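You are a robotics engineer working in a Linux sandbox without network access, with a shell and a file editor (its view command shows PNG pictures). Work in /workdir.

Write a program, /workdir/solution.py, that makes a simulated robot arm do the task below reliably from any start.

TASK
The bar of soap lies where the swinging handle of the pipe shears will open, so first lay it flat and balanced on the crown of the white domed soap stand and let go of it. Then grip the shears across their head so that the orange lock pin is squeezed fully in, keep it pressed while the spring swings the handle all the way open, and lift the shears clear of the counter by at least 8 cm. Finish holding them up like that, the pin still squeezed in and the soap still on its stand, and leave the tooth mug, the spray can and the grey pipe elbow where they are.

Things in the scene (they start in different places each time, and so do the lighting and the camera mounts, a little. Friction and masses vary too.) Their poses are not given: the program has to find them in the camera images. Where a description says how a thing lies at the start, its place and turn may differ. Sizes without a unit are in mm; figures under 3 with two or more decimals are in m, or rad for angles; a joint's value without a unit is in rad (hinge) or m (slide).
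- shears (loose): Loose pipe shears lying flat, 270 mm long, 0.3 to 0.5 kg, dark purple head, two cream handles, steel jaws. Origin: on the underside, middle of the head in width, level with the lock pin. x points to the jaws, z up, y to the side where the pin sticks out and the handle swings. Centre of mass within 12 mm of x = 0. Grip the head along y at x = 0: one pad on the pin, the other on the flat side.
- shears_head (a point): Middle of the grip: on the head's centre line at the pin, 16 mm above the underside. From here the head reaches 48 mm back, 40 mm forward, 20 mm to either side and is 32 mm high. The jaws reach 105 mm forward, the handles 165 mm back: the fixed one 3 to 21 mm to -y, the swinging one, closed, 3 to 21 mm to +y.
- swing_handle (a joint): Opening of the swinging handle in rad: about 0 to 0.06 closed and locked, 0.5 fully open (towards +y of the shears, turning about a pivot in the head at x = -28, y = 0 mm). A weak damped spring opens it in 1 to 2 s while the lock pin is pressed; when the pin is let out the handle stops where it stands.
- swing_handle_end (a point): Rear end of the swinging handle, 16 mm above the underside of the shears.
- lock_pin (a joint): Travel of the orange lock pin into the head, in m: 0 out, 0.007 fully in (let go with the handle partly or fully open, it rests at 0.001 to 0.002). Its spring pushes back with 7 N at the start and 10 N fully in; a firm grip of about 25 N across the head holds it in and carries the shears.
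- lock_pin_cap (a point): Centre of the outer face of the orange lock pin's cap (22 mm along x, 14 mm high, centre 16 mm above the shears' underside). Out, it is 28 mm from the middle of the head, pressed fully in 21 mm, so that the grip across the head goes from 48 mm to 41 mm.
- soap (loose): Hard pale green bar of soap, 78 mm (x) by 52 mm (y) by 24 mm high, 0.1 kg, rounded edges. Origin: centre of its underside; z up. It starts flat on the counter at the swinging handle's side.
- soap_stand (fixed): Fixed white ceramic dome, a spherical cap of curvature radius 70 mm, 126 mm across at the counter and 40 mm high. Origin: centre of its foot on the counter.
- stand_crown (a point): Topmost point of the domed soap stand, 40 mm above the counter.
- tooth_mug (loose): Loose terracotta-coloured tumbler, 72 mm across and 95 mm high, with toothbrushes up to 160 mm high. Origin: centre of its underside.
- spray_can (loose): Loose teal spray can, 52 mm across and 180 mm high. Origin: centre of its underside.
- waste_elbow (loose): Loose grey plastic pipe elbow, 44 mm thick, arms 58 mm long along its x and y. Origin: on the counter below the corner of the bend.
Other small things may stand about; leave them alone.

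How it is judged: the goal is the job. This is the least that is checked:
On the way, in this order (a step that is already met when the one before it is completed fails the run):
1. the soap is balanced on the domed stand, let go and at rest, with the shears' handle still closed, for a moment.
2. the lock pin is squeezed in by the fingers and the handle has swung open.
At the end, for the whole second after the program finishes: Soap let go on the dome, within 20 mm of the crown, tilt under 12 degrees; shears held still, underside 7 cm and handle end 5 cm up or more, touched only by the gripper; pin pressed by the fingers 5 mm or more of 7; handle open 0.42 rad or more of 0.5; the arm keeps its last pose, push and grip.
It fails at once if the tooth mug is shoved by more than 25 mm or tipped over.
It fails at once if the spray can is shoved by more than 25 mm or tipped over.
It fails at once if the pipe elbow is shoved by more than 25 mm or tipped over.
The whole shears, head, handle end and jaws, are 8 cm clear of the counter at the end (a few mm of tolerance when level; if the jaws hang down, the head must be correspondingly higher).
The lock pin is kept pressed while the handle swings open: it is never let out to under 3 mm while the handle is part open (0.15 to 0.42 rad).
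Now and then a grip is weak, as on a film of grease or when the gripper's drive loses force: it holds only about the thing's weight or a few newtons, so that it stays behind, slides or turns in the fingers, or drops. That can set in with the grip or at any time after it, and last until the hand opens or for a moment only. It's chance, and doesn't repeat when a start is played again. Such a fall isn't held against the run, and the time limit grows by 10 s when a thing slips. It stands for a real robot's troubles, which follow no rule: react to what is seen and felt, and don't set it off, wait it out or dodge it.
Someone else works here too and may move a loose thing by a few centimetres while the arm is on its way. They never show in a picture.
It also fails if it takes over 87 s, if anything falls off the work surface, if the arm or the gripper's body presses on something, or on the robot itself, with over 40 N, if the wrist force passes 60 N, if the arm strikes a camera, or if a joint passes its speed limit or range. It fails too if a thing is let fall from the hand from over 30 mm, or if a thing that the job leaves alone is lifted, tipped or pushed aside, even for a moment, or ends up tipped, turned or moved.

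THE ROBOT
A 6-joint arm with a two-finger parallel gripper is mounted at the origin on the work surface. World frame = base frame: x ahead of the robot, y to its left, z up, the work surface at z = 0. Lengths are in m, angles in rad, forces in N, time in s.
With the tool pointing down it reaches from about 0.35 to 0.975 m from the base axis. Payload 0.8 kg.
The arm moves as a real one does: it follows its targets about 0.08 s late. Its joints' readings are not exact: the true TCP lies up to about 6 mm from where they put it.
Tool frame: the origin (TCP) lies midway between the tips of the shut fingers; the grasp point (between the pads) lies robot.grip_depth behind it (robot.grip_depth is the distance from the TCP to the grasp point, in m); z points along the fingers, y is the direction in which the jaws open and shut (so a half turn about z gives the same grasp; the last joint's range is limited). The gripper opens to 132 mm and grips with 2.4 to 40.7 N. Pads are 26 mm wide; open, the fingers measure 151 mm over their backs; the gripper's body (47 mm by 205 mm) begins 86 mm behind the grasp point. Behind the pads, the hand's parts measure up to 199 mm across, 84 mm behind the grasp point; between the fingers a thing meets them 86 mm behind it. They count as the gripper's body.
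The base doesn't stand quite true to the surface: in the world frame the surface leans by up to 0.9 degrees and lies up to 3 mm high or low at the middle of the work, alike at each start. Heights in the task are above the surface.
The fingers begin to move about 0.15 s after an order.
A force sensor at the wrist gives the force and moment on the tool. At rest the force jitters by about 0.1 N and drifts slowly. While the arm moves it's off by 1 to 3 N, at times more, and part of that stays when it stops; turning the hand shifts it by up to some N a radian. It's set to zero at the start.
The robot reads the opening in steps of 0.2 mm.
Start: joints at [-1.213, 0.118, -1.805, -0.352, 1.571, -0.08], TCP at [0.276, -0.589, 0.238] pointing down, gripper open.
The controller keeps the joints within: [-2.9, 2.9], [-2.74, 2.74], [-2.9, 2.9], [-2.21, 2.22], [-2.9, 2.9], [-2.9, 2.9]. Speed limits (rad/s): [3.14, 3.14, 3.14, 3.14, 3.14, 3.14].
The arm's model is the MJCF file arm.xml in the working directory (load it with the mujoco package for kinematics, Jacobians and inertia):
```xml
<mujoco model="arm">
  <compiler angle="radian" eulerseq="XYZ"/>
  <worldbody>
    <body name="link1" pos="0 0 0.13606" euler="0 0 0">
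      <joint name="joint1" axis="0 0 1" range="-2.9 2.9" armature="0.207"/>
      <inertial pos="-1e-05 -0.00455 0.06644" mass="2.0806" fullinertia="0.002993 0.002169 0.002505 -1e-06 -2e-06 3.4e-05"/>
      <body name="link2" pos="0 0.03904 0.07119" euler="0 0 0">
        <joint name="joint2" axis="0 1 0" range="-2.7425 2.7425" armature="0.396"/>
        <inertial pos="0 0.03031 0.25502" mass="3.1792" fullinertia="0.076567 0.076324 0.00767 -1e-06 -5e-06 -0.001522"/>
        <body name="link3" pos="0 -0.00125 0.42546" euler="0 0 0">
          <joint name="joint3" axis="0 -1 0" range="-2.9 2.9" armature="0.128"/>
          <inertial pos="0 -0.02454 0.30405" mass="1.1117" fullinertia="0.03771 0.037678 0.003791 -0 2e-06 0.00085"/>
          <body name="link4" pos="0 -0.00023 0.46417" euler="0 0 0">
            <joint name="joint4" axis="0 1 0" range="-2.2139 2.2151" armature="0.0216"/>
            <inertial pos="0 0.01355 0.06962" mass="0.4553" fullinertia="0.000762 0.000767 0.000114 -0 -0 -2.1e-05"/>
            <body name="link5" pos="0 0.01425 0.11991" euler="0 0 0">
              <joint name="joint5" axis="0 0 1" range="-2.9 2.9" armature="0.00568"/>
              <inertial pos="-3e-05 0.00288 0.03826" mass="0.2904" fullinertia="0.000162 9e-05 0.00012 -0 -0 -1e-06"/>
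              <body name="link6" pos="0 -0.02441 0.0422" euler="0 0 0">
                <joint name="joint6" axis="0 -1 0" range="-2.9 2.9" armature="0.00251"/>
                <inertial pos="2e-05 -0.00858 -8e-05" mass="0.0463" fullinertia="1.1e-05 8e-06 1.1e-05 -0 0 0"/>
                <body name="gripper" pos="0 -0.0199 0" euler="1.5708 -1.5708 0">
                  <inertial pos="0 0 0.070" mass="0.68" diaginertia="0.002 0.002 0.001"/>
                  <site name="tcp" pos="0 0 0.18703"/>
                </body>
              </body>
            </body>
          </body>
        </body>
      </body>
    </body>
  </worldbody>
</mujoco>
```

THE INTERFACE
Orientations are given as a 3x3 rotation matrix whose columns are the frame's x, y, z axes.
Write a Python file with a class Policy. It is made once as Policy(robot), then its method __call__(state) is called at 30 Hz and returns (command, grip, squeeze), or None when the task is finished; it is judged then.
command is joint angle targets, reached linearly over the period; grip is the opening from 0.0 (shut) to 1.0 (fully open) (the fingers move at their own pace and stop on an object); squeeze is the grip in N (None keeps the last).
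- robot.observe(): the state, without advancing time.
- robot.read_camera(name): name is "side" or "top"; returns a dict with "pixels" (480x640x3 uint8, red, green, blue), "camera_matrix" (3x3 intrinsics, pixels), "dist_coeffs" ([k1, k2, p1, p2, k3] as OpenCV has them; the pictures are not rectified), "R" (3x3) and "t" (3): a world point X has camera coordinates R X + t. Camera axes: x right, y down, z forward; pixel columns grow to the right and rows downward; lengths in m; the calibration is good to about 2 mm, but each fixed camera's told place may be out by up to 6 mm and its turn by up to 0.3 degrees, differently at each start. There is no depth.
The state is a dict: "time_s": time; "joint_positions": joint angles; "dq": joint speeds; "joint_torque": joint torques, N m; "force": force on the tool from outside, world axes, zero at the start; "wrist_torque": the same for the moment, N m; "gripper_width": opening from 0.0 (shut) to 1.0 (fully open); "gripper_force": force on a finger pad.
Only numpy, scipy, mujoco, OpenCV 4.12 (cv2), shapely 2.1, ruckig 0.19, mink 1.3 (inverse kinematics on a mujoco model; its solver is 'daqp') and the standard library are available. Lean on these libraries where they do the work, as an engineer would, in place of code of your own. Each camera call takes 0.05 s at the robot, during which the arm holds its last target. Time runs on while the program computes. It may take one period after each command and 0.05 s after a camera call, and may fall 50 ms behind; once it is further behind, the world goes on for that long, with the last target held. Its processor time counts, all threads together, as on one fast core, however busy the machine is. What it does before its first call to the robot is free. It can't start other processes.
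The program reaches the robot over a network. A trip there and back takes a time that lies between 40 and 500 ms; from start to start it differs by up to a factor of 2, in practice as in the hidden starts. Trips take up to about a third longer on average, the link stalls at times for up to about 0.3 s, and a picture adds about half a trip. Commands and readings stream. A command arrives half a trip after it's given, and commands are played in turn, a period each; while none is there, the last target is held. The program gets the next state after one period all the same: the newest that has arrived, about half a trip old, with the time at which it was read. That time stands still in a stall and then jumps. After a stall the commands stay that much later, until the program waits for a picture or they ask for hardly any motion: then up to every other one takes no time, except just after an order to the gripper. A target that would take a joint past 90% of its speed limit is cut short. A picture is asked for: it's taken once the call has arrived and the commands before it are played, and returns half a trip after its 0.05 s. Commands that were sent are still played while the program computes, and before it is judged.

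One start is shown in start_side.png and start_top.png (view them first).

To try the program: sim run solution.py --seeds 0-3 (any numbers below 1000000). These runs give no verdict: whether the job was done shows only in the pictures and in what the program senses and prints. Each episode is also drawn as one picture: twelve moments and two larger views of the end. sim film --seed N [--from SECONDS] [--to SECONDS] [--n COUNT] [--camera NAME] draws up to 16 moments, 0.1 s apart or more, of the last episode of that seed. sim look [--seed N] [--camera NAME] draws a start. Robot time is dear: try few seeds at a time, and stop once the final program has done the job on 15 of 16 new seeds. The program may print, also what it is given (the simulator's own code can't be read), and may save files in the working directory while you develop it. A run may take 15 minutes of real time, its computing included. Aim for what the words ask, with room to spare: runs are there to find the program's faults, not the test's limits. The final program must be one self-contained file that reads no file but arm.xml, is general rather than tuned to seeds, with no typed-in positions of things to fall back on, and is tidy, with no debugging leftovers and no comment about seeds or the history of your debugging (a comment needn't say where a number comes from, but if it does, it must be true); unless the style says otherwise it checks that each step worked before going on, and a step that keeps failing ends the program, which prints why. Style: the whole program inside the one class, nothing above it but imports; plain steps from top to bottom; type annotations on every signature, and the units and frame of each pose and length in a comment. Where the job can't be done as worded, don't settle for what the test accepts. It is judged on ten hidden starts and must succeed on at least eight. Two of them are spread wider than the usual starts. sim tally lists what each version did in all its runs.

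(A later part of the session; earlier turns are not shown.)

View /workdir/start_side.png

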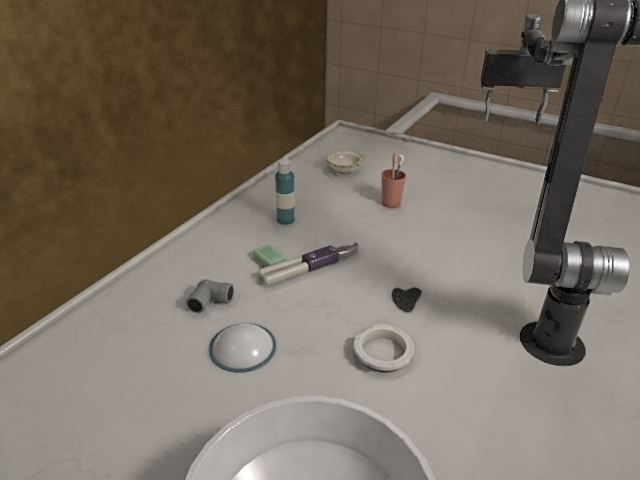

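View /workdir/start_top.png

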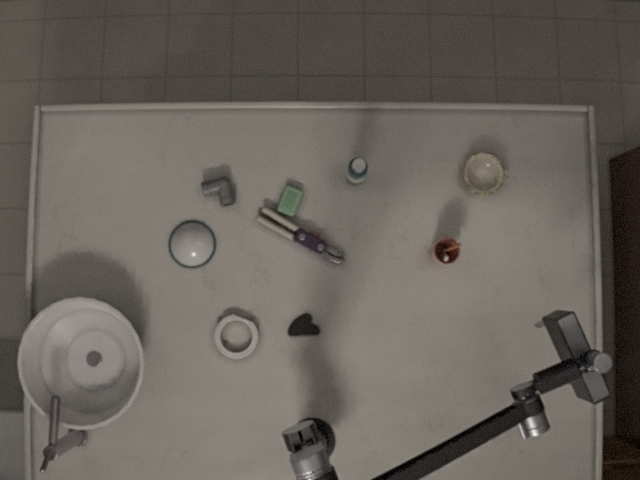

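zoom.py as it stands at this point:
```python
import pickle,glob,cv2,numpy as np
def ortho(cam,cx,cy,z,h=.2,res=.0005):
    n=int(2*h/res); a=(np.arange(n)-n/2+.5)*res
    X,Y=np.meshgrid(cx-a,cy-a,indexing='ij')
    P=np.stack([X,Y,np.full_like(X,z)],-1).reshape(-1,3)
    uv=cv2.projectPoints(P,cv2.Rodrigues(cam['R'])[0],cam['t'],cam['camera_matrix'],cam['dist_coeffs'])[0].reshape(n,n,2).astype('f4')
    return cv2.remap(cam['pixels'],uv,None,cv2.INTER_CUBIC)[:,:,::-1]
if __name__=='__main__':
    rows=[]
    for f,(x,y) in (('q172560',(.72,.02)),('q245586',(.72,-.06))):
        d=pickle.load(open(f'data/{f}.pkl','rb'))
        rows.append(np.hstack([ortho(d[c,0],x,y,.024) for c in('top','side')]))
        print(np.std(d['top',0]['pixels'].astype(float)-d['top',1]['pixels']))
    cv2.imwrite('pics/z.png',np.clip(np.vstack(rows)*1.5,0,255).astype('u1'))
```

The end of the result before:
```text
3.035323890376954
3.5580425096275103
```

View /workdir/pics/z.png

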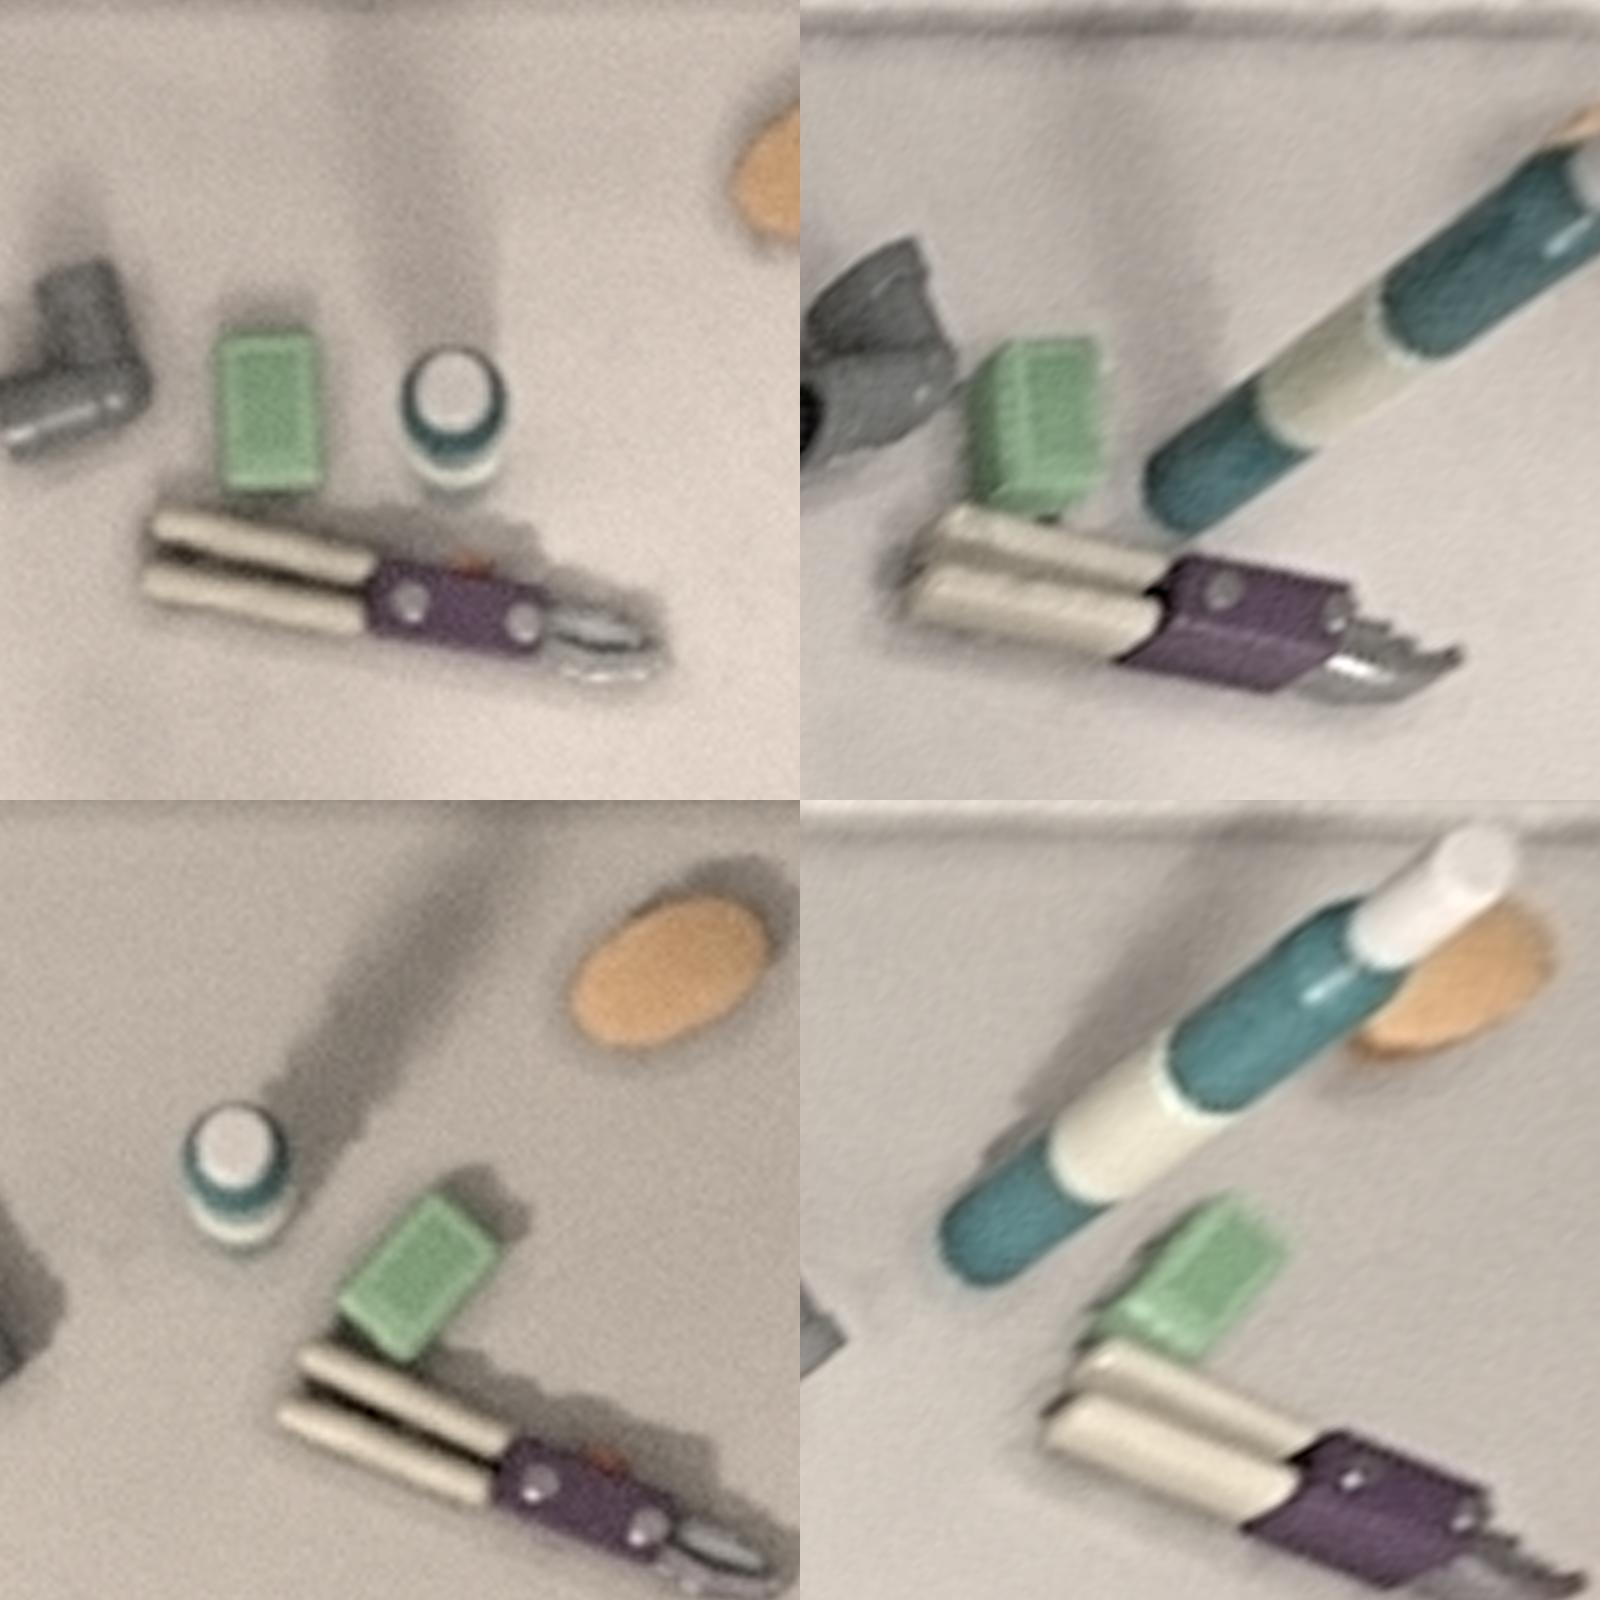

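```bash
cd /workdir; cat > exp1.py <<'E'
import numpy as np, pickle, mujoco, mink, time
from scipy.spatial.transform import Rotation as Ro
class Policy:
    def __init__(s, robot):
        s.r=robot; s.m=mujoco.MjModel.from_xml_path('arm.xml'); s.c=mink.Configuration(s.m)
        s.task=mink.FrameTask('tcp','site',1.,.3); s.g=None; s.log=[]; s.pics=[]; s.grip=1.
    def fk(s,q):
        s.c.update(q); return s.c.get_transform_frame_to_world('tcp','site').as_matrix()
    def ik(s,T,q):
        s.c.update(q); s.task.set_target(mink.SE3.from_matrix(T))
        for i in range(50):
            v=mink.solve_ik(s.c,[s.task],1.,'daqp',1e-6); v=v*min(1,.4/max(abs(v).max(),1e-9)); s.c.integrate_inplace(v,1.)
            if abs(v).max()<1e-5:break
        return s.c.q.copy()
    def T(s,p,yaw,tilt=0):
        T=np.eye(4);T[:3,3]=p;T[:3,:3]=(Ro.from_euler('z',yaw)*Ro.from_euler('y',np.pi+tilt)).as_matrix();return T
    def mj(s,q,t):
        q0=s.q;n=int(t*30)
        for i in range(1,n+1):
            u=i/n;s.q=q0+(q-q0)*u**3*(10-15*u+6*u*u);yield
    def wait(s,t):
        for i in range(int(t*30)):yield
    def snap(s):
        s.pics.append((s.s,s.r.read_camera('top'),s.r.read_camera('side')))
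    def run(s):
        print(s.fk(s.q)); s.snap()
        for p,yaw,g,t in (((.45,0,.35),0,1,2),((.33,.45,.42),1.05,1,1.5),((.33,.45,.42),1.05,.4,.5),((.33,.45,.42),-.5,.4,1.5),((.45,0,.35),0,.6,1.5),((.42,-.22,.03),0,.6,2)):
            s.grip=g;t0=time.process_time();q=s.ik(s.T(p,yaw),s.q);print(q,time.process_time()-t0)
            yield from s.mj(q,t); yield from s.wait(.7); s.snap()
            print((s.fk(s.s['joint_positions'])[:3,3]-p)*1e3,s.s['joint_positions']-q,s.s['force'],s.s['wrist_torque'])
        f0=s.s['force'];z=.03
        while z>-.02 and s.s['force'][2]-f0[2]<4:
            z-=.0005;s.q=s.ik(s.T((.42,-.22,z),0),s.q);yield
        yield from s.wait(.7);s.snap()
        yield from s.mj(s.ik(s.T((.42,-.22,.03),0,.6),s.q),1.2);yield from s.wait(.5)
        f0=s.s['force'];z=.03
        while z>-.02 and s.s['force'][2]-f0[2]<4:
            z-=.0005;s.q=s.ik(s.T((.42,-.22,z),0,.6),s.q);yield
        yield from s.wait(.7);s.snap()
    def __call__(s, st):
        s.s=st
        if s.g is None: s.q=st['joint_positions'].copy(); s.g=s.run()
        s.log.append((st,s.q.copy(),s.fk(s.q),s.fk(st['joint_positions']),s.grip))
        try: next(s.g)
        except StopIteration:
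            pickle.dump((s.log,s.pics),open('/workdir/exp1.pk','wb')); return None
        return s.q,s.grip,20.
E
sim run exp1.py --seeds 7; python - <<'E'
import pickle,numpy as np,cv2
np.set_printoptions(precision=3,suppress=True,linewidth=200)
log,pics=pickle.load(open('exp1.pk','rb'))
for st,q,Tc,Tm,g in log[-175::2]:
    print('%.2f'%st['time_s'],(Tc[2,3]*1e3).round(1),Tm[:3,3]*1e3,st['force'],st['wrist_torque'])
ims=[cv2.resize(pics[i][2]['pixels'][:360,200:,::-1],None,fx=1.7,fy=1.7,interpolation=cv2.INTER_CUBIC) for i in (2,3,4,6)]
cv2.imwrite('pics/z.png',np.clip(1.4*np.vstack([np.hstack(ims[:2]),np.hstack(ims[2:])]),0,255).astype('u1'))
E
```

View /workdir/pics/z.png

```text
seed 7: ran (23.37 s)
  peaks (forces smoothed over 0.04 s; joint_speed as a share of its limit): {'wrist_N': 48.41, 'joint_speed': 0.91}
  printed:
    [[ 0.42225728 -0.90641871 -0.01019387  0.2719143 ]
     [-0.90633005 -0.42236439  0.01319663 -0.5861329 ]
     [-0.0162672   0.00366664 -0.99986096  0.23538917]
     [ 0.          0.          0.          1.        ]]
    [-0.16847234 -0.44258222 -2.03561062 -0.02083574  1.60895003  2.89999994] 0.004021083999999953
    [ -2.74663908 -14.41027761   0.34132383] [ 0.00092864 -0.00083908  0.00013022  0.00063417 -0.00111503 -0.00687545] [-0.42083402 -0.64204953  0.07998777] [-0.03367388  0.01264993  0.00440428]
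    [ 0.83342203 -0.1667564  -1.68465835  0.05302567  1.58122681  2.9       ] 0.0
    [ 3.22366489 -2.83140414 -0.30966517] [-6.88369556e-05  3.86589806e-04 -1.72808269e-04 -9.23331652e-05
     -8.47749074e-04 -1.47803264e-02] [-0.06821802 -0.47065939 -0.12232471] [-0.0097675   0.00275252 -0.00280598]
    [ 0.83342203 -0.1667564  -1.68465835  0.05302566  1.58122681  2.9       ] 0.0
    [ 3.04184085 -2.65058685 -0.196566  ] [-6.53806170e-05  3.66717382e-04  1.09372591e-05  2.99832741e-06
      2.51325213e-04 -1.47934279e-02] [ 0.05641064 -0.38113423  0.00586744] [ 0.00062716  0.00456866 -0.0043774 ]
    [ 0.26429351 -0.27641605 -1.76740596  0.41891767  2.17420877  2.9       ] 0.003485504000000028
    [ 4.25936351e+01 -1.58732743e+02  2.85457788e-02] [ 1.89396325e-03 -6.62362193e-05  9.53492072e-05 -5.41609266e-05
     -4.63079189e-04 -1.43836755e-02] [-0.10402128 -0.67128591 -0.43582415] [-0.27344799 -0.24576613  0.01299606]
    [-0.1684723  -0.44258215 -2.03561054 -0.02083567  1.60894999  2.9       ] 0.0
    [ -2.57626527 -14.88732561   0.17263267] [-8.19987604e-04 -4.17041740e-04  1.80157577e-05  1.64078622e-04
      3.28485599e-04 -1.34365645e-02] [-0.1137019  -0.97872484 -0.17095916] [-0.02619962  0.00920752  0.0018362 ]
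    [-0.59200587  0.06909917 -2.42547587 -0.92377666  1.57079937  2.54958311] 0.004003343999999909
    [-0.14630765 -0.64195332  0.21524468] [-1.50227132e-03 -2.94462805e-04  6.14814160e-05 -3.03638002e-04
      4.06131842e-04  6.91653215e-04] [-0.36822784 -0.75407384 -0.00300416] [-0.01612047  0.01370623  0.01239719]
seed 7 drawn, picture: /workdir/pics/film_19_7.png
1 run
15.71 20.5 [ 419.933 -220.122   23.179] [ 0.009 -0.462 -0.098] [-0.017  0.017  0.02 ]
15.78 19.5 [ 419.927 -220.133   22.205] [-0.003 -0.674  0.038] [-0.003  0.012  0.007]
15.84 18.5 [ 419.892 -220.088   21.159] [-0.352 -0.352  0.203] [-0.009  0.022 -0.001]
15.91 17.5 [ 419.924 -220.09    20.168] [-0.351 -0.456  0.166] [-0.002  0.013  0.007]
15.97 16.5 [ 420.007 -220.042   19.213] [-0.72  -0.476  0.221] [-0.007  0.027  0.004]
16.04 15.5 [ 419.981 -220.075   18.224] [-0.458 -0.549  0.467] [-0.013  0.014  0.006]
16.11 14.5 [ 420.022 -220.025   17.237] [-0.549 -0.447  0.173] [-0.     0.018  0.001]
16.18 13.5 [ 420.002 -220.072   16.223] [-0.522 -0.495  0.282] [-0.004  0.021 -0.001]
16.24 12.5 [ 420.052 -219.973   15.21 ] [-0.338 -0.826 -0.141] [-0.004  0.011  0.009]
16.31 11.5 [ 420.032 -220.      14.222] [-0.398 -0.607  0.006] [-0.005  0.017  0.001]
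16.38 10.5 [ 420.046 -219.975   13.228] [-0.485 -0.64   0.062] [-0.001  0.014 -0.   ]
16.44 9.5 [ 420.025 -220.008   12.214] [-0.257 -0.761  0.057] [-0.001  0.01   0.003]
16.51 8.5 [ 420.04  -219.985   11.215] [-0.305 -0.428  0.298] [0.001 0.011 0.   ]
16.57 7.5 [ 420.037 -220.039   10.245] [-0.266 -0.591  0.211] [0.006 0.018 0.003]
16.64 6.5 [ 420.054 -219.973    9.217] [-0.259 -0.407  0.151] [-0.002  0.015  0.001]
16.71 5.5 [ 420.03  -220.025    8.218] [-0.18  -0.574 -0.03 ] [0.001 0.    0.003]
16.77 4.5 [ 420.032 -219.964    7.206] [-0.183 -0.647 -0.234] [-0.001  0.016  0.001]
16.84 3.5 [ 420.067 -220.       6.238] [-0.571 -0.601 -0.014] [-0.014  0.019 -0.001]
16.91 2.5 [ 420.074 -220.013    5.248] [-0.476 -0.709  0.222] [0.004 0.009 0.001]
16.98 2.0 [ 420.553 -220.084    4.876] [-4.568  1.679  7.869] [0.633 0.968 0.001]
17.04 2.0 [ 421.12  -220.012    4.829] [-7.959  3.671 13.44 ] [1.097 1.655 0.098]
17.11 2.0 [ 421.554 -220.       4.859] [-7.806  2.866 11.56 ] [1.116 1.628 0.307]
17.18 2.0 [ 421.567 -219.999    4.821] [-10.836   4.098  17.829] [1.552 2.278 0.319]
17.24 2.0 [ 421.589 -220.008    4.797] [-12.561   5.03   21.976] [1.851 2.719 0.324]
17.31 2.0 [ 421.573 -220.014    4.789] [-13.222   5.159  23.746] [1.966 2.889 0.328]
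17.38 2.0 [ 421.598 -220.011    4.803] [-13.233   5.034  23.047] [1.927 2.826 0.316]
17.44 2.0 [ 421.587 -220.029    4.828] [-12.682   4.775  21.74 ] [1.845 2.703 0.313]
17.51 2.0 [ 421.533 -220.001    4.777] [-12.3     4.868  20.856] [1.789 2.623 0.323]
17.57 2.0 [ 421.586 -220.026    4.815] [-12.126   4.717  20.793] [1.778 2.601 0.311]
17.64 2.0 [ 421.589 -220.       4.818] [-12.115   4.699  20.869] [1.781 2.609 0.313]
17.98 2.0 [ 421.586 -220.05     4.84 ] [-12.371   4.75   21.174] [1.812 2.639 0.323]
18.05 1.7 [ 421.575 -220.033    4.802] [-12.296   4.732  21.255] [1.799 2.646 0.321]
18.12 1.1 [ 421.572 -220.007    4.807] [-12.29    4.517  21.35 ] [1.79  2.607 0.309]
18.18 0.2 [ 421.566 -220.019    4.737] [-13.093   4.838  26.558] [1.882 2.754 0.318]
18.25 -0.8 [ 421.614 -220.054    4.755] [-13.916   6.216  28.117] [1.872 2.79  0.323]
18.32 -1.5 [ 421.674 -220.078    4.925] [-15.573   6.377  28.371] [1.961 3.002 0.282]
18.38 -1.5 [ 421.776 -220.104    5.248] [-16.724   7.887  29.256] [2.069 3.475 0.207]
18.45 -0.4 [ 421.942 -220.176    5.624] [-23.992  10.86   42.032] [ 2.979  5.347 -0.011]
18.52 1.9 [ 422.111 -220.213    6.169] [-21.646  12.566  41.244] [ 2.773  5.428 -0.132]
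18.58 5.4 [ 422.34  -220.226    6.953] [-15.938   9.664  30.4  ] [ 1.869  4.21  -0.125]
18.65 9.8 [ 422.674 -220.231    7.618] [-11.592   8.904  27.373] [ 1.481  3.789 -0.218]
18.72 14.8 [ 422.902 -220.138    8.48 ] [-7.343  4.116 16.858] [ 0.661  2.27  -0.049]
18.78 19.7 [ 423.236 -218.267    9.761] [ 0.937 -1.45   0.41 ] [-0.172 -0.293  0.076]
18.85 23.9 [ 420.555 -214.889   11.47 ] [ 1.134 -0.343  0.917] [ 0.022 -0.265 -0.012]
18.92 27.1 [ 417.492 -214.834   14.557] [-0.858 -0.035  0.427] [-0.03  -0.263  0.012]
18.98 29.0 [ 417.565 -214.82    18.752] [-0.081 -0.589 -0.165] [-0.027 -0.286  0.023]
19.05 29.9 [ 418.061 -214.282   22.141] [ 0.274 -0.873 -0.466] [-0.004 -0.31   0.018]
19.12 30.0 [ 417.908 -213.168   23.958] [ 0.859 -0.66  -0.37 ] [ 0.001 -0.323 -0.   ]
19.18 30.0 [ 417.982 -212.438   25.17 ] [ 0.088 -0.949 -0.715] [ 0.005 -0.3    0.017]
19.25 30.0 [ 419.468 -211.789   26.287] [ 0.144 -0.209  0.069] [ 0.052 -0.335 -0.019]
19.32 30.0 [ 419.496 -214.953   27.591] [-0.198 -1.759 -0.348] [-0.058 -0.301  0.06 ]
19.38 30.0 [ 420.052 -215.67    28.118] [ 0.046 -0.611 -0.564] [ 0.038 -0.341 -0.017]
19.45 30.0 [ 419.942 -216.988   28.661] [-0.55 -0.78 -0.25] [-0.006 -0.316  0.015]
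19.52 30.0 [ 420.113 -217.628   29.024] [-0.565 -0.399 -0.444] [ 0.01  -0.303  0.017]
19.58 30.0 [ 420.231 -218.117   29.206] [ 0.061 -0.574 -0.125] [ 0.013 -0.314 -0.004]
19.65 29.5 [ 420.145 -218.878   29.447] [-0.324 -0.511 -0.28 ] [ 0.001 -0.325  0.012]
19.72 28.5 [ 420.04  -219.278   29.525] [-0.198 -0.647 -0.175] [ 0.006 -0.311  0.008]
19.78 27.5 [ 419.961 -219.599   29.524] [-0.414 -0.64  -0.132] [ 0.003 -0.295  0.008]
19.85 26.5 [ 419.829 -219.686   28.758] [-0.037 -0.292 -0.152] [ 0.009 -0.319 -0.   ]
19.92 25.5 [ 419.976 -219.853   27.823] [-0.367 -0.202 -0.312] [ 0.007 -0.314  0.012]
19.98 24.5 [ 420.625 -220.42    27.206] [-0.308 -0.682 -0.031] [-0.008 -0.316  0.008]
20.05 23.5 [ 420.847 -220.563   26.332] [-0.089 -0.537  0.079] [ 0.    -0.319  0.017]
20.12 22.5 [ 421.044 -220.598   25.395] [-0.349 -0.115  0.156] [ 0.004 -0.312  0.008]
20.18 21.5 [ 421.487 -220.927   24.633] [ 0.192 -0.367  0.117] [-0.008 -0.316  0.015]
20.25 20.5 [ 421.812 -220.993   23.799] [-0.009 -0.279  0.055] [ 0.004 -0.308  0.013]
20.32 19.5 [ 421.981 -221.107   22.887] [-0.452 -0.298 -0.071] [ 0.009 -0.304  0.012]
20.38 18.5 [ 422.371 -221.344   22.117] [-0.176 -0.517 -0.143] [-0.003 -0.323  0.011]
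20.45 17.5 [ 422.675 -221.508   21.318] [-0.372 -0.785 -0.035] [ 0.001 -0.304 -0.001]
20.52 16.5 [ 422.606 -221.583   20.295] [-0.261 -0.81   0.197] [-0.007 -0.308  0.016]
20.58 15.5 [ 421.781 -221.107   18.751] [-0.236 -0.997 -0.075] [ 0.006 -0.313  0.01 ]
20.65 14.5 [ 421.024 -220.679   17.19 ] [-0.195 -0.681 -0.072] [ 0.007 -0.312  0.003]
20.72 13.5 [ 420.714 -220.543   15.969] [-0.359 -0.678 -0.098] [-0.009 -0.312  0.015]
20.78 12.5 [ 420.528 -220.475   14.85 ] [-0.09  -0.758  0.267] [-0.001 -0.314 -0.   ]
20.85 11.5 [ 420.325 -220.362   13.712] [-0.    -0.493  0.27 ] [ 0.    -0.313  0.011]
20.92 10.5 [ 420.145 -220.263   12.589] [-0.295 -0.464  0.192] [-0.001 -0.303  0.003]
20.98 9.5 [ 420.102 -220.229   11.564] [-0.132 -0.598  0.472] [ 0.023 -0.275 -0.003]
21.05 8.5 [ 420.51  -220.444   11.202] [-0.567 -0.338  3.592] [ 0.229  0.21  -0.048]
21.12 8.0 [ 420.563 -220.431   11.055] [-2.112  0.722  8.418] [ 0.436  0.941 -0.179]
21.18 8.0 [ 420.771 -220.495   11.029] [-3.314  1.053 10.386] [ 0.573  1.359 -0.205]
21.25 8.0 [ 420.823 -220.51    10.974] [-3.429  1.335 11.484] [ 0.641  1.492 -0.212]
21.32 8.0 [ 420.826 -220.51    10.992] [-3.509  1.149 11.493] [ 0.639  1.504 -0.21 ]
21.38 8.0 [ 420.791 -220.544   10.975] [-3.583  1.371 11.434] [ 0.658  1.512 -0.214]
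21.45 8.0 [ 420.841 -220.501   11.   ] [-3.506  1.313 11.676] [ 0.645  1.523 -0.217]
21.52 8.0 [ 420.84  -220.534   11.002] [-3.599  1.328 11.374] [ 0.639  1.52  -0.211]
21.58 8.0 [ 420.798 -220.515   10.975] [-3.51   1.387 11.508] [ 0.658  1.527 -0.213]
21.65 8.0 [ 420.812 -220.507   10.985] [-3.496  1.22  11.337] [ 0.634  1.504 -0.209]
21.72 8.0 [ 420.84  -220.527   11.005] [-3.526  1.288 11.481] [ 0.646  1.516 -0.218]
21.78 8.0 [ 420.845 -220.526   11.004] [-3.456  1.25  11.381] [ 0.648  1.512 -0.22 ]
```

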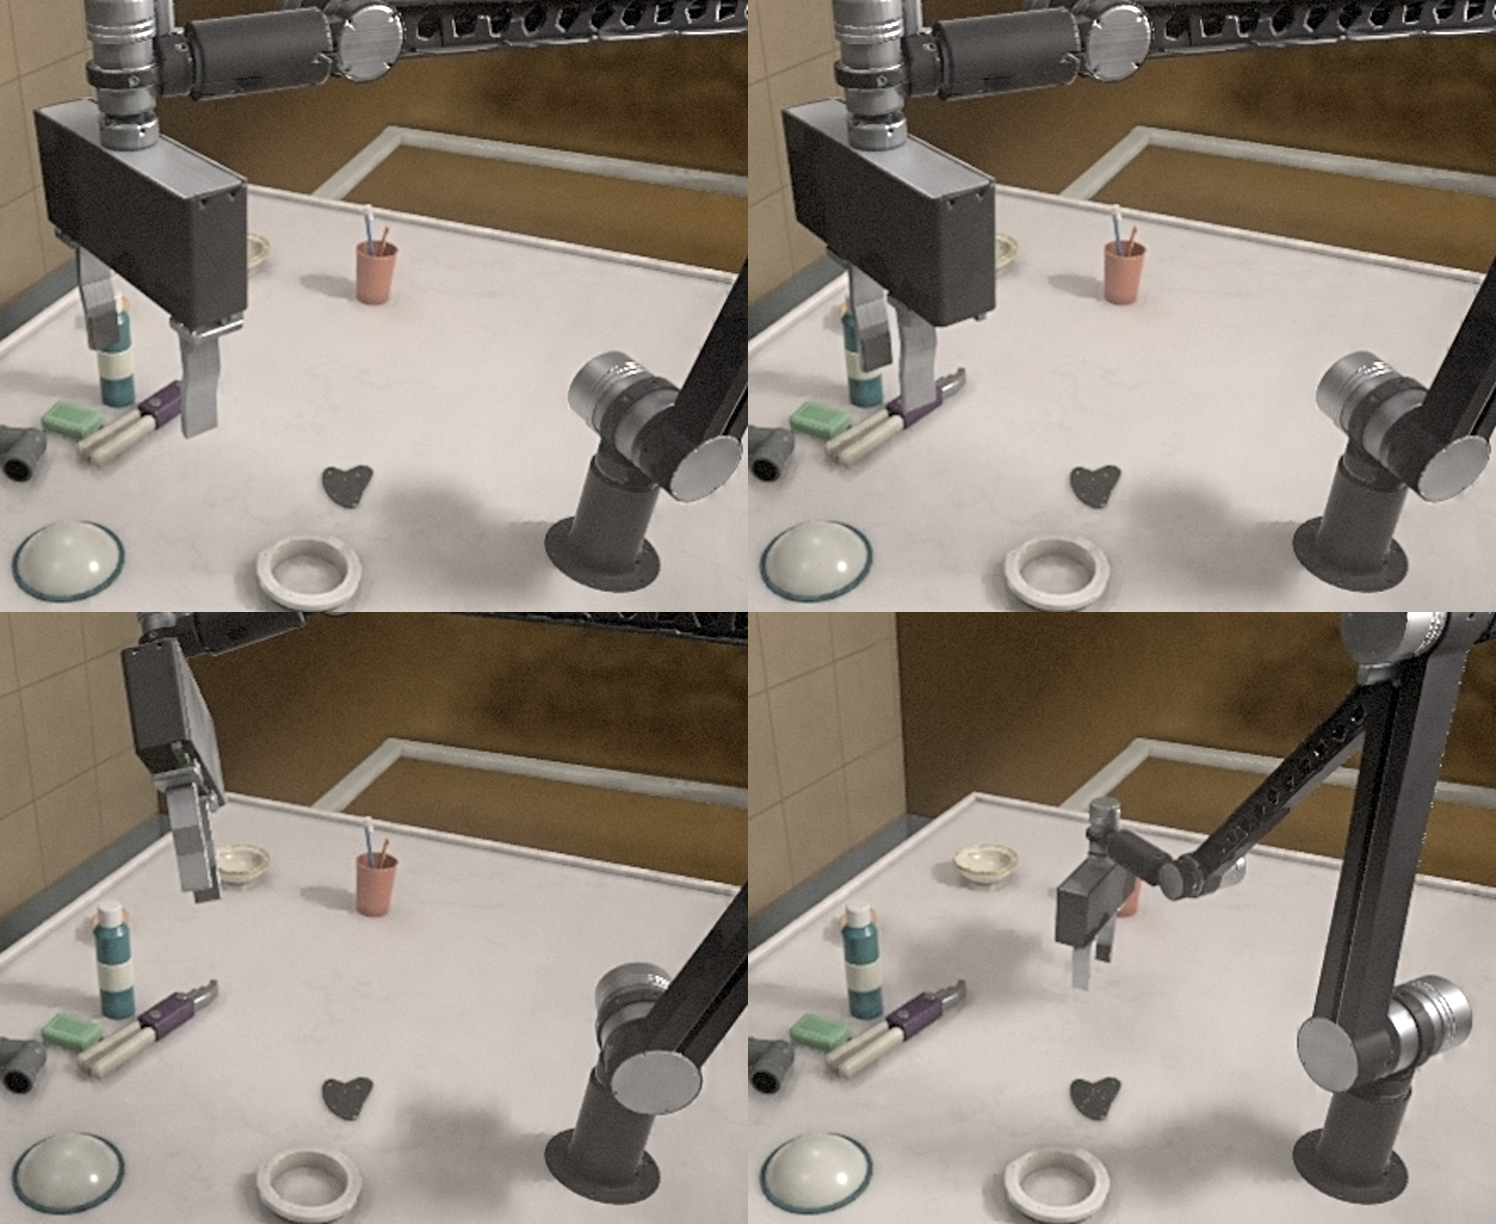

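```bash
cd /workdir; cat > feat.py <<'E'
import pickle,glob,cv2,numpy as np
rows=[]
for f,c,(x,y) in (('q272374','top',(170,130)),('q65275','top',(170,120)),('q272374','side',(150,130)),('q277708','side',(170,170))):
    d=pickle.load(open(f'data/{f}.pkl','rb')); im=d[c,0]['pixels'].astype('f4')
    w=np.median(im[200:380,150:500].reshape(-1,3),0); print(w); n=im/w
    n=cv2.GaussianBlur(n,(0,0),.6)
    R,G,B=n.transpose(2,0,1); m=n.mean(2)
    sl=np.s_[y:y+170,x:x+300]
    g=lambda a:np.dstack([np.clip(a[sl]*255,0,255)]*3)
    rows.append(np.hstack([np.clip(n[sl][:,:,::-1]*190,0,255),g(.5+1.5*(G-(R+B)/2)/m),g(.5+1.5*(R-B)/m)]))
cv2.imwrite('pics/z.png',cv2.resize(np.vstack(rows).astype('u1'),None,fx=2,fy=2,interpolation=cv2.INTER_NEAREST))
E
python feat.py
```

View /workdir/pics/z.png

```text
[138. 132. 123.]
[130. 115. 107.]
[138. 134. 127.]
[119. 111. 104.]
```

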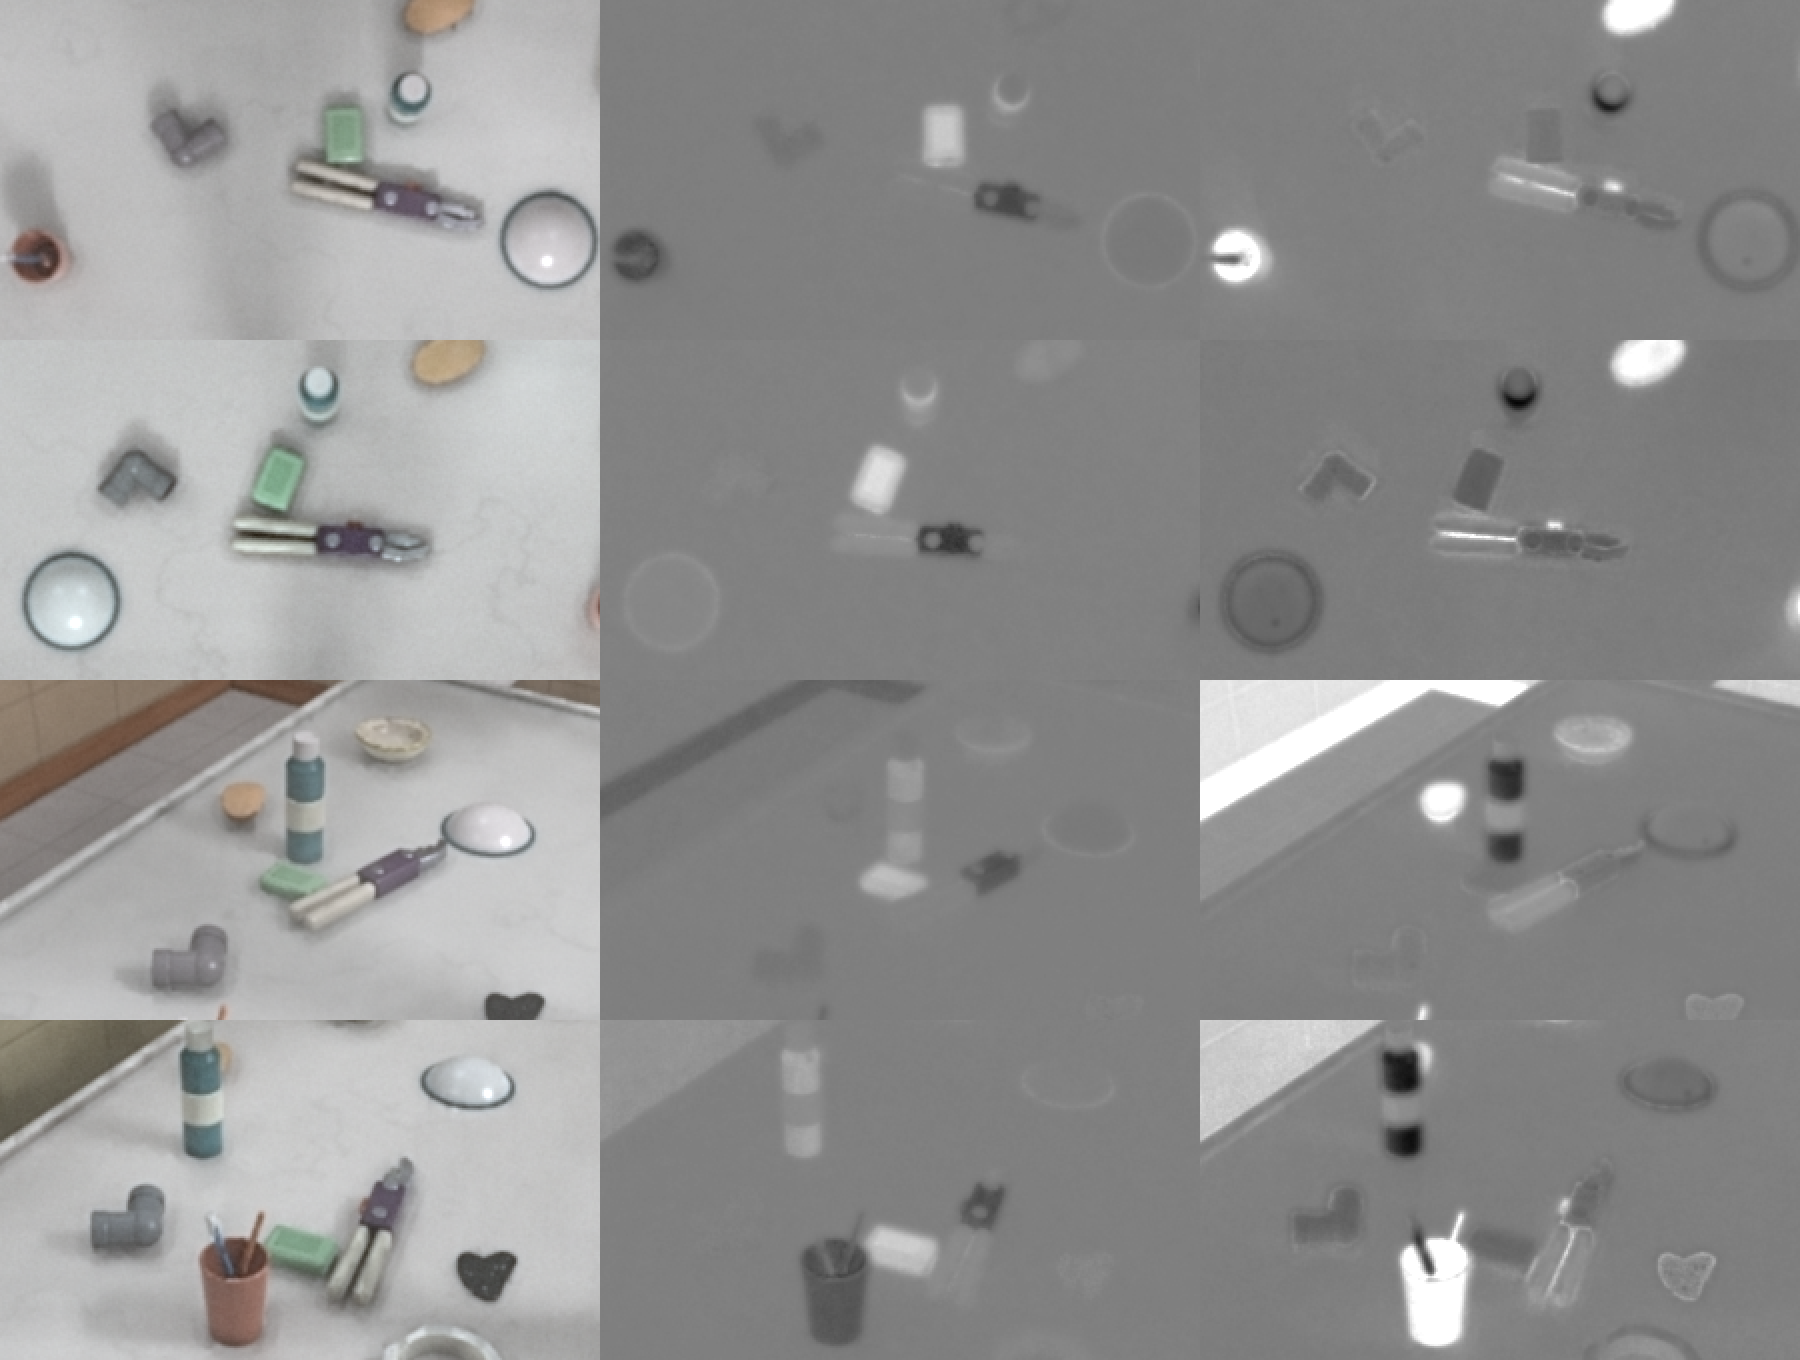

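```bash
cd /workdir; cat > an1.py <<'E'
import pickle,glob,cv2,numpy as np
from scipy import ndimage as ni
from zoom import ortho
fs=sorted(glob.glob('data/*.pkl')); tiles=[]
for f in fs:
    d=pickle.load(open(f,'rb')); c=d['top',0]
    res=.002
    X,Y=np.meshgrid(np.arange(.25,1.,res),np.arange(-.6,.6,res),indexing='ij')
    P=np.stack([X,Y,np.full_like(X,.02)],-1).reshape(-1,3)
    uv=cv2.projectPoints(P,cv2.Rodrigues(c['R'])[0],c['t'],c['camera_matrix'],c['dist_coeffs'])[0].reshape(*X.shape,2).astype('f4')
    im=cv2.remap(c['pixels'].astype('f4'),uv,None,cv2.INTER_LINEAR); n=im/np.median(im.reshape(-1,3),0)
    m=n.mean(2); bg=cv2.medianBlur((m*128).clip(0,255).astype('u1'),75)/128; k=m/bg
    heart=(k<.65)&(X<.45)&(abs(Y)<.1)&(X>.28); heart=ni.binary_opening(heart,iterations=3)
    print(f,X[heart].mean().round(4),Y[heart].mean().round(4))
    t=(np.clip(n[:,:,::-1]*170,0,255)).astype('u1')
    for th,col in((.8,(0,255,255)),(.7,(0,0,255))):
        mk=cv2.morphologyEx((k<th).astype('u1'),cv2.MORPH_OPEN,cv2.getStructuringElement(cv2.MORPH_ELLIPSE,(11,11)))
        cv2.drawContours(t,cv2.findContours(mk,0,1)[0],-1,col)
    tiles.append(t[::-1,::-1][20:300,70:520])
cv2.imwrite('pics/z.png',np.vstack([np.hstack(tiles[i*4:i*4+4]) for i in range(4)]))
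E
python an1.py; python - <<'E'
import pickle,cv2,numpy as np
d=pickle.load(open('/workdir/data/q125739.pkl','rb'))
im=np.mean([d['side',i]['pixels'] for i in range(3)],0)[150:370,160:380,::-1]
cv2.imwrite('/workdir/pics/z2.png',np.clip(cv2.resize(im,None,fx=6,fy=6,interpolation=cv2.INTER_CUBIC)*1.4,0,255).astype('u1'))
E
```

View /workdir/pics/z.png

View /workdir/pics/z2.png

```text
data/p00.pkl 0.3133 0.0325
data/p01.pkl 0.3155 0.026
data/q125739.pkl 0.3103 0.0281
data/q157198.pkl 0.3217 0.0289
data/q16562.pkl 0.3166 0.0292
data/q172560.pkl 0.3195 0.024
data/q245586.pkl 0.3161 0.0262
data/q272374.pkl 0.3113 0.0306
data/q277708.pkl 0.3234 0.0242
data/q302805.pkl 0.308 0.0307
data/q323541.pkl 0.3137 0.0215
data/q414522.pkl 0.3163 0.0229
data/q43757.pkl 0.3093 0.021
data/q45533.pkl 0.3145 0.0258
data/q53473.pkl 0.3236 0.032
data/q58474.pkl 0.3132 0.0167
data/q65275.pkl 0.3188 0.0268
data/q89635.pkl 0.3172 0.0317
```

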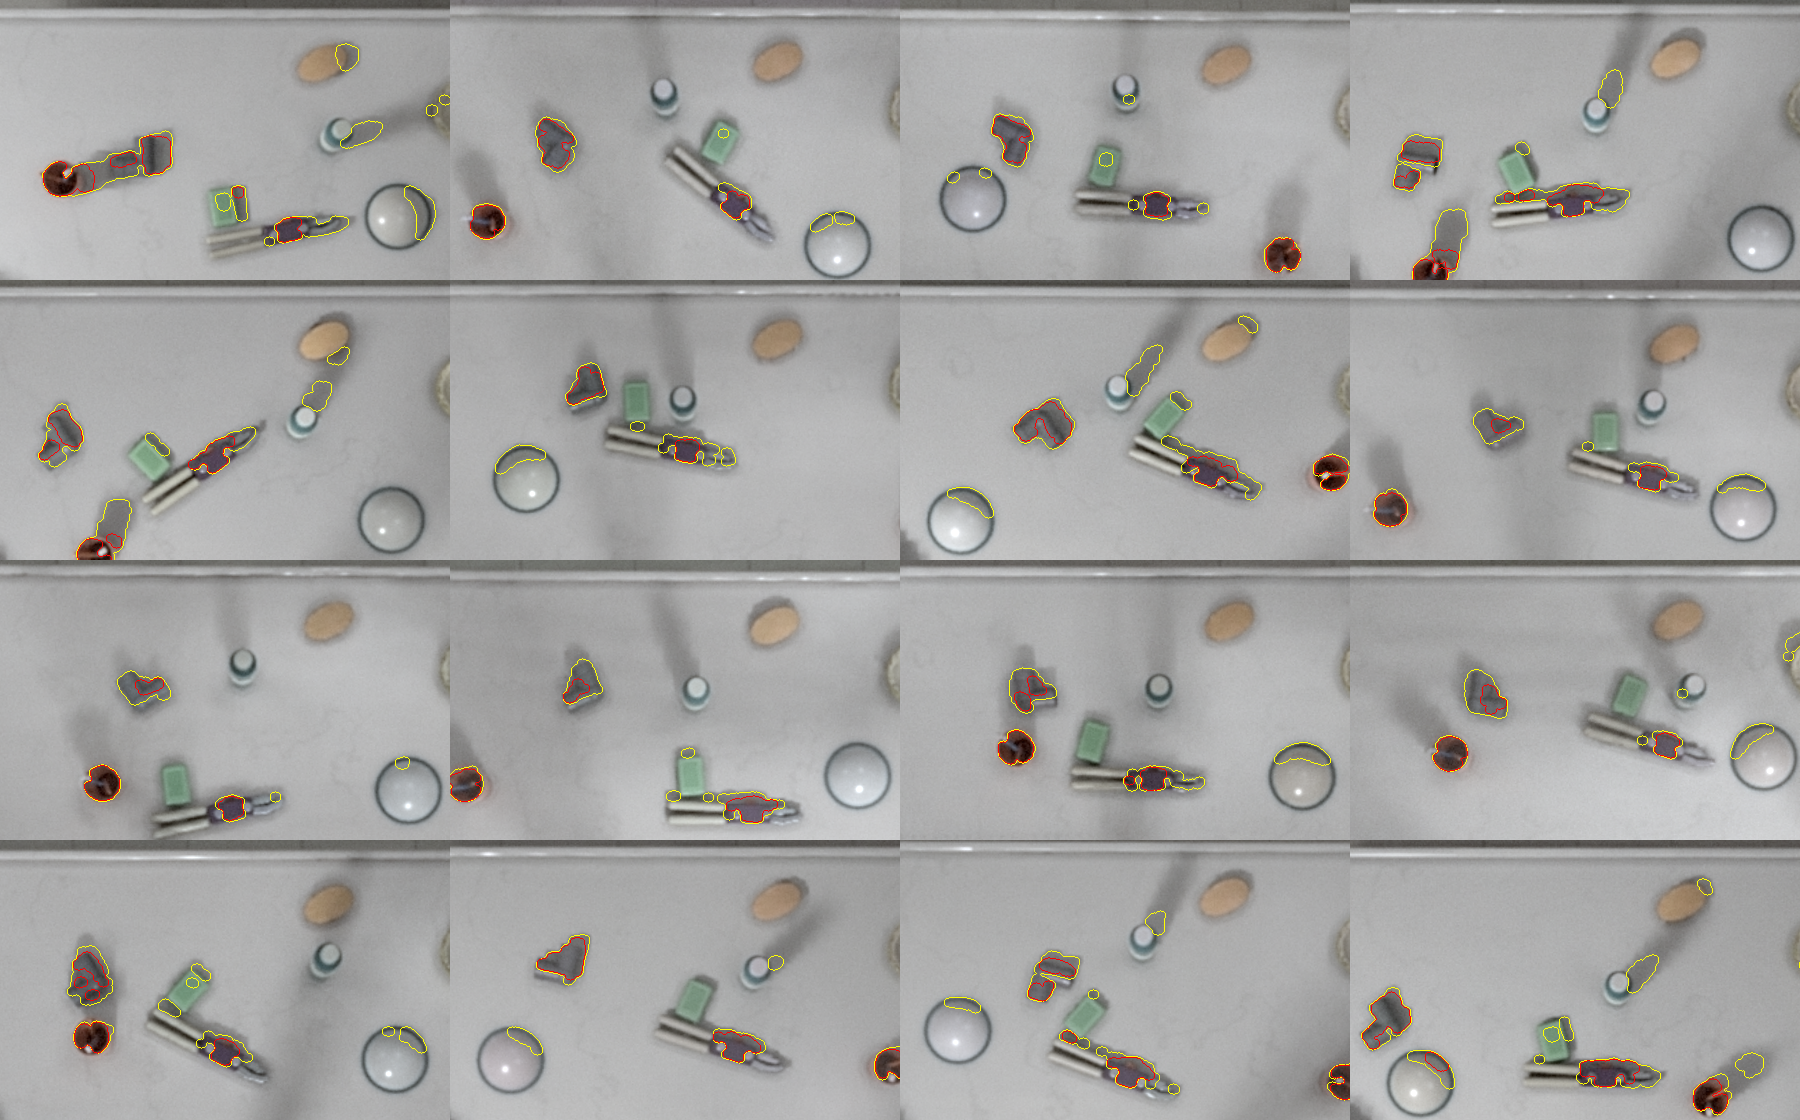

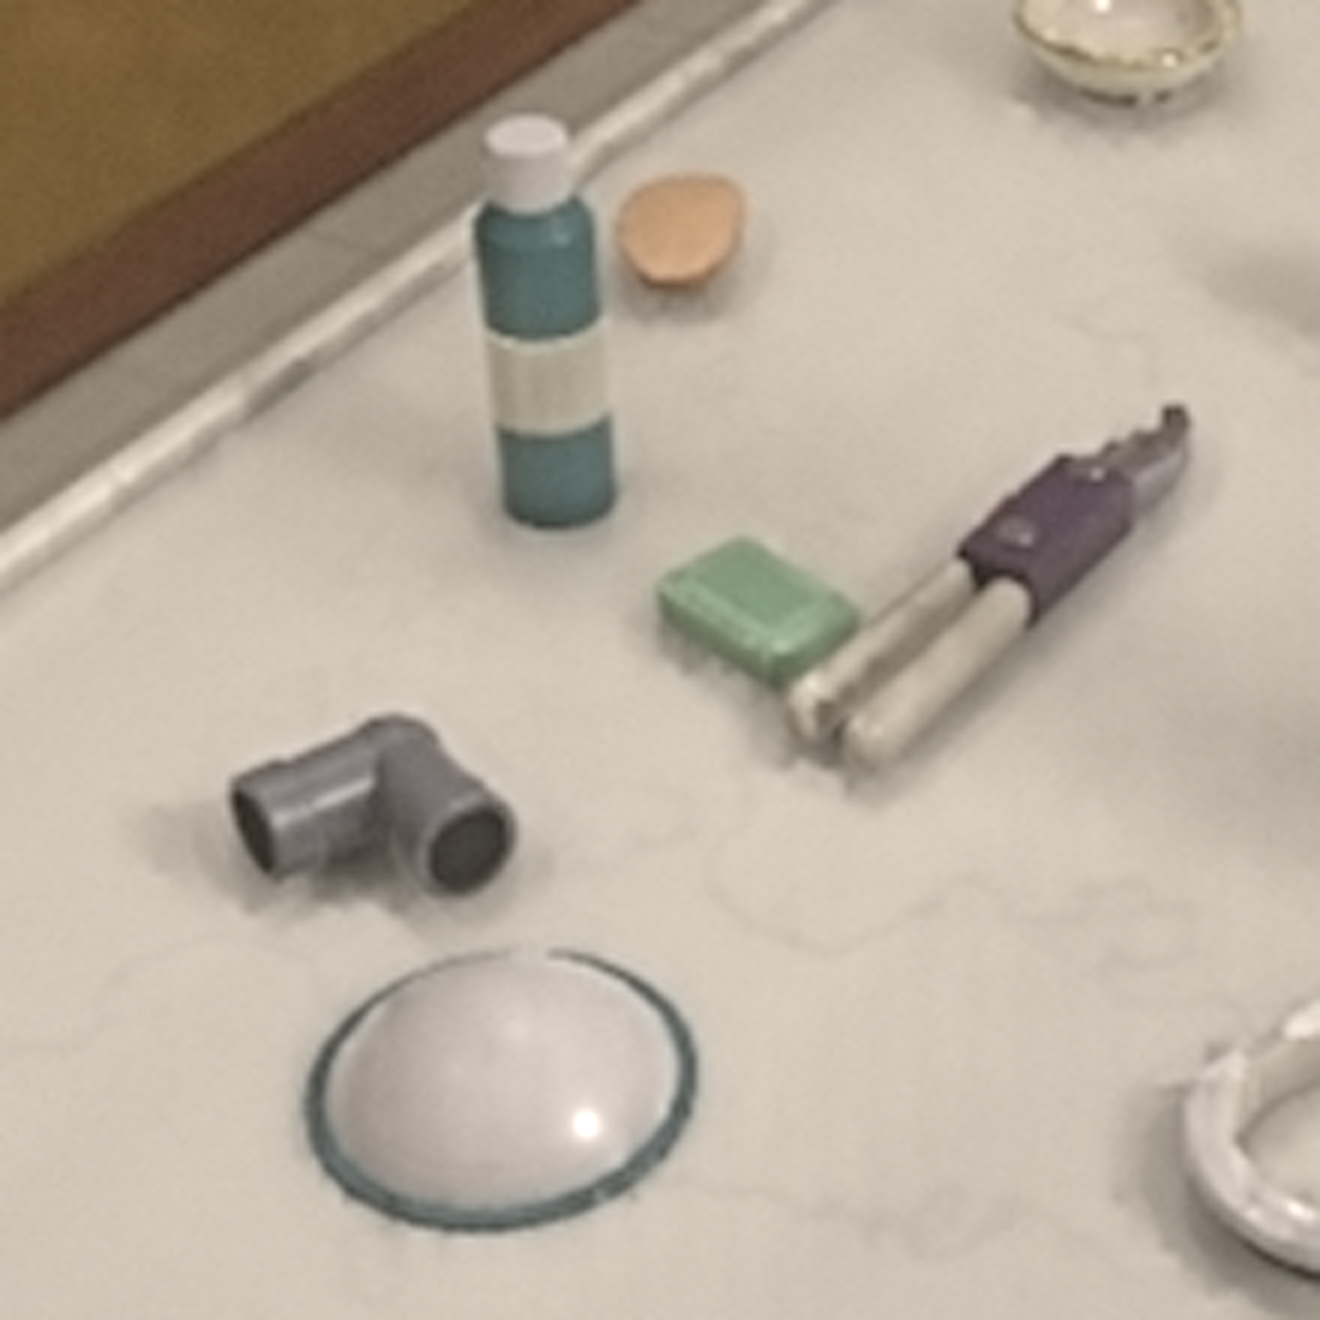

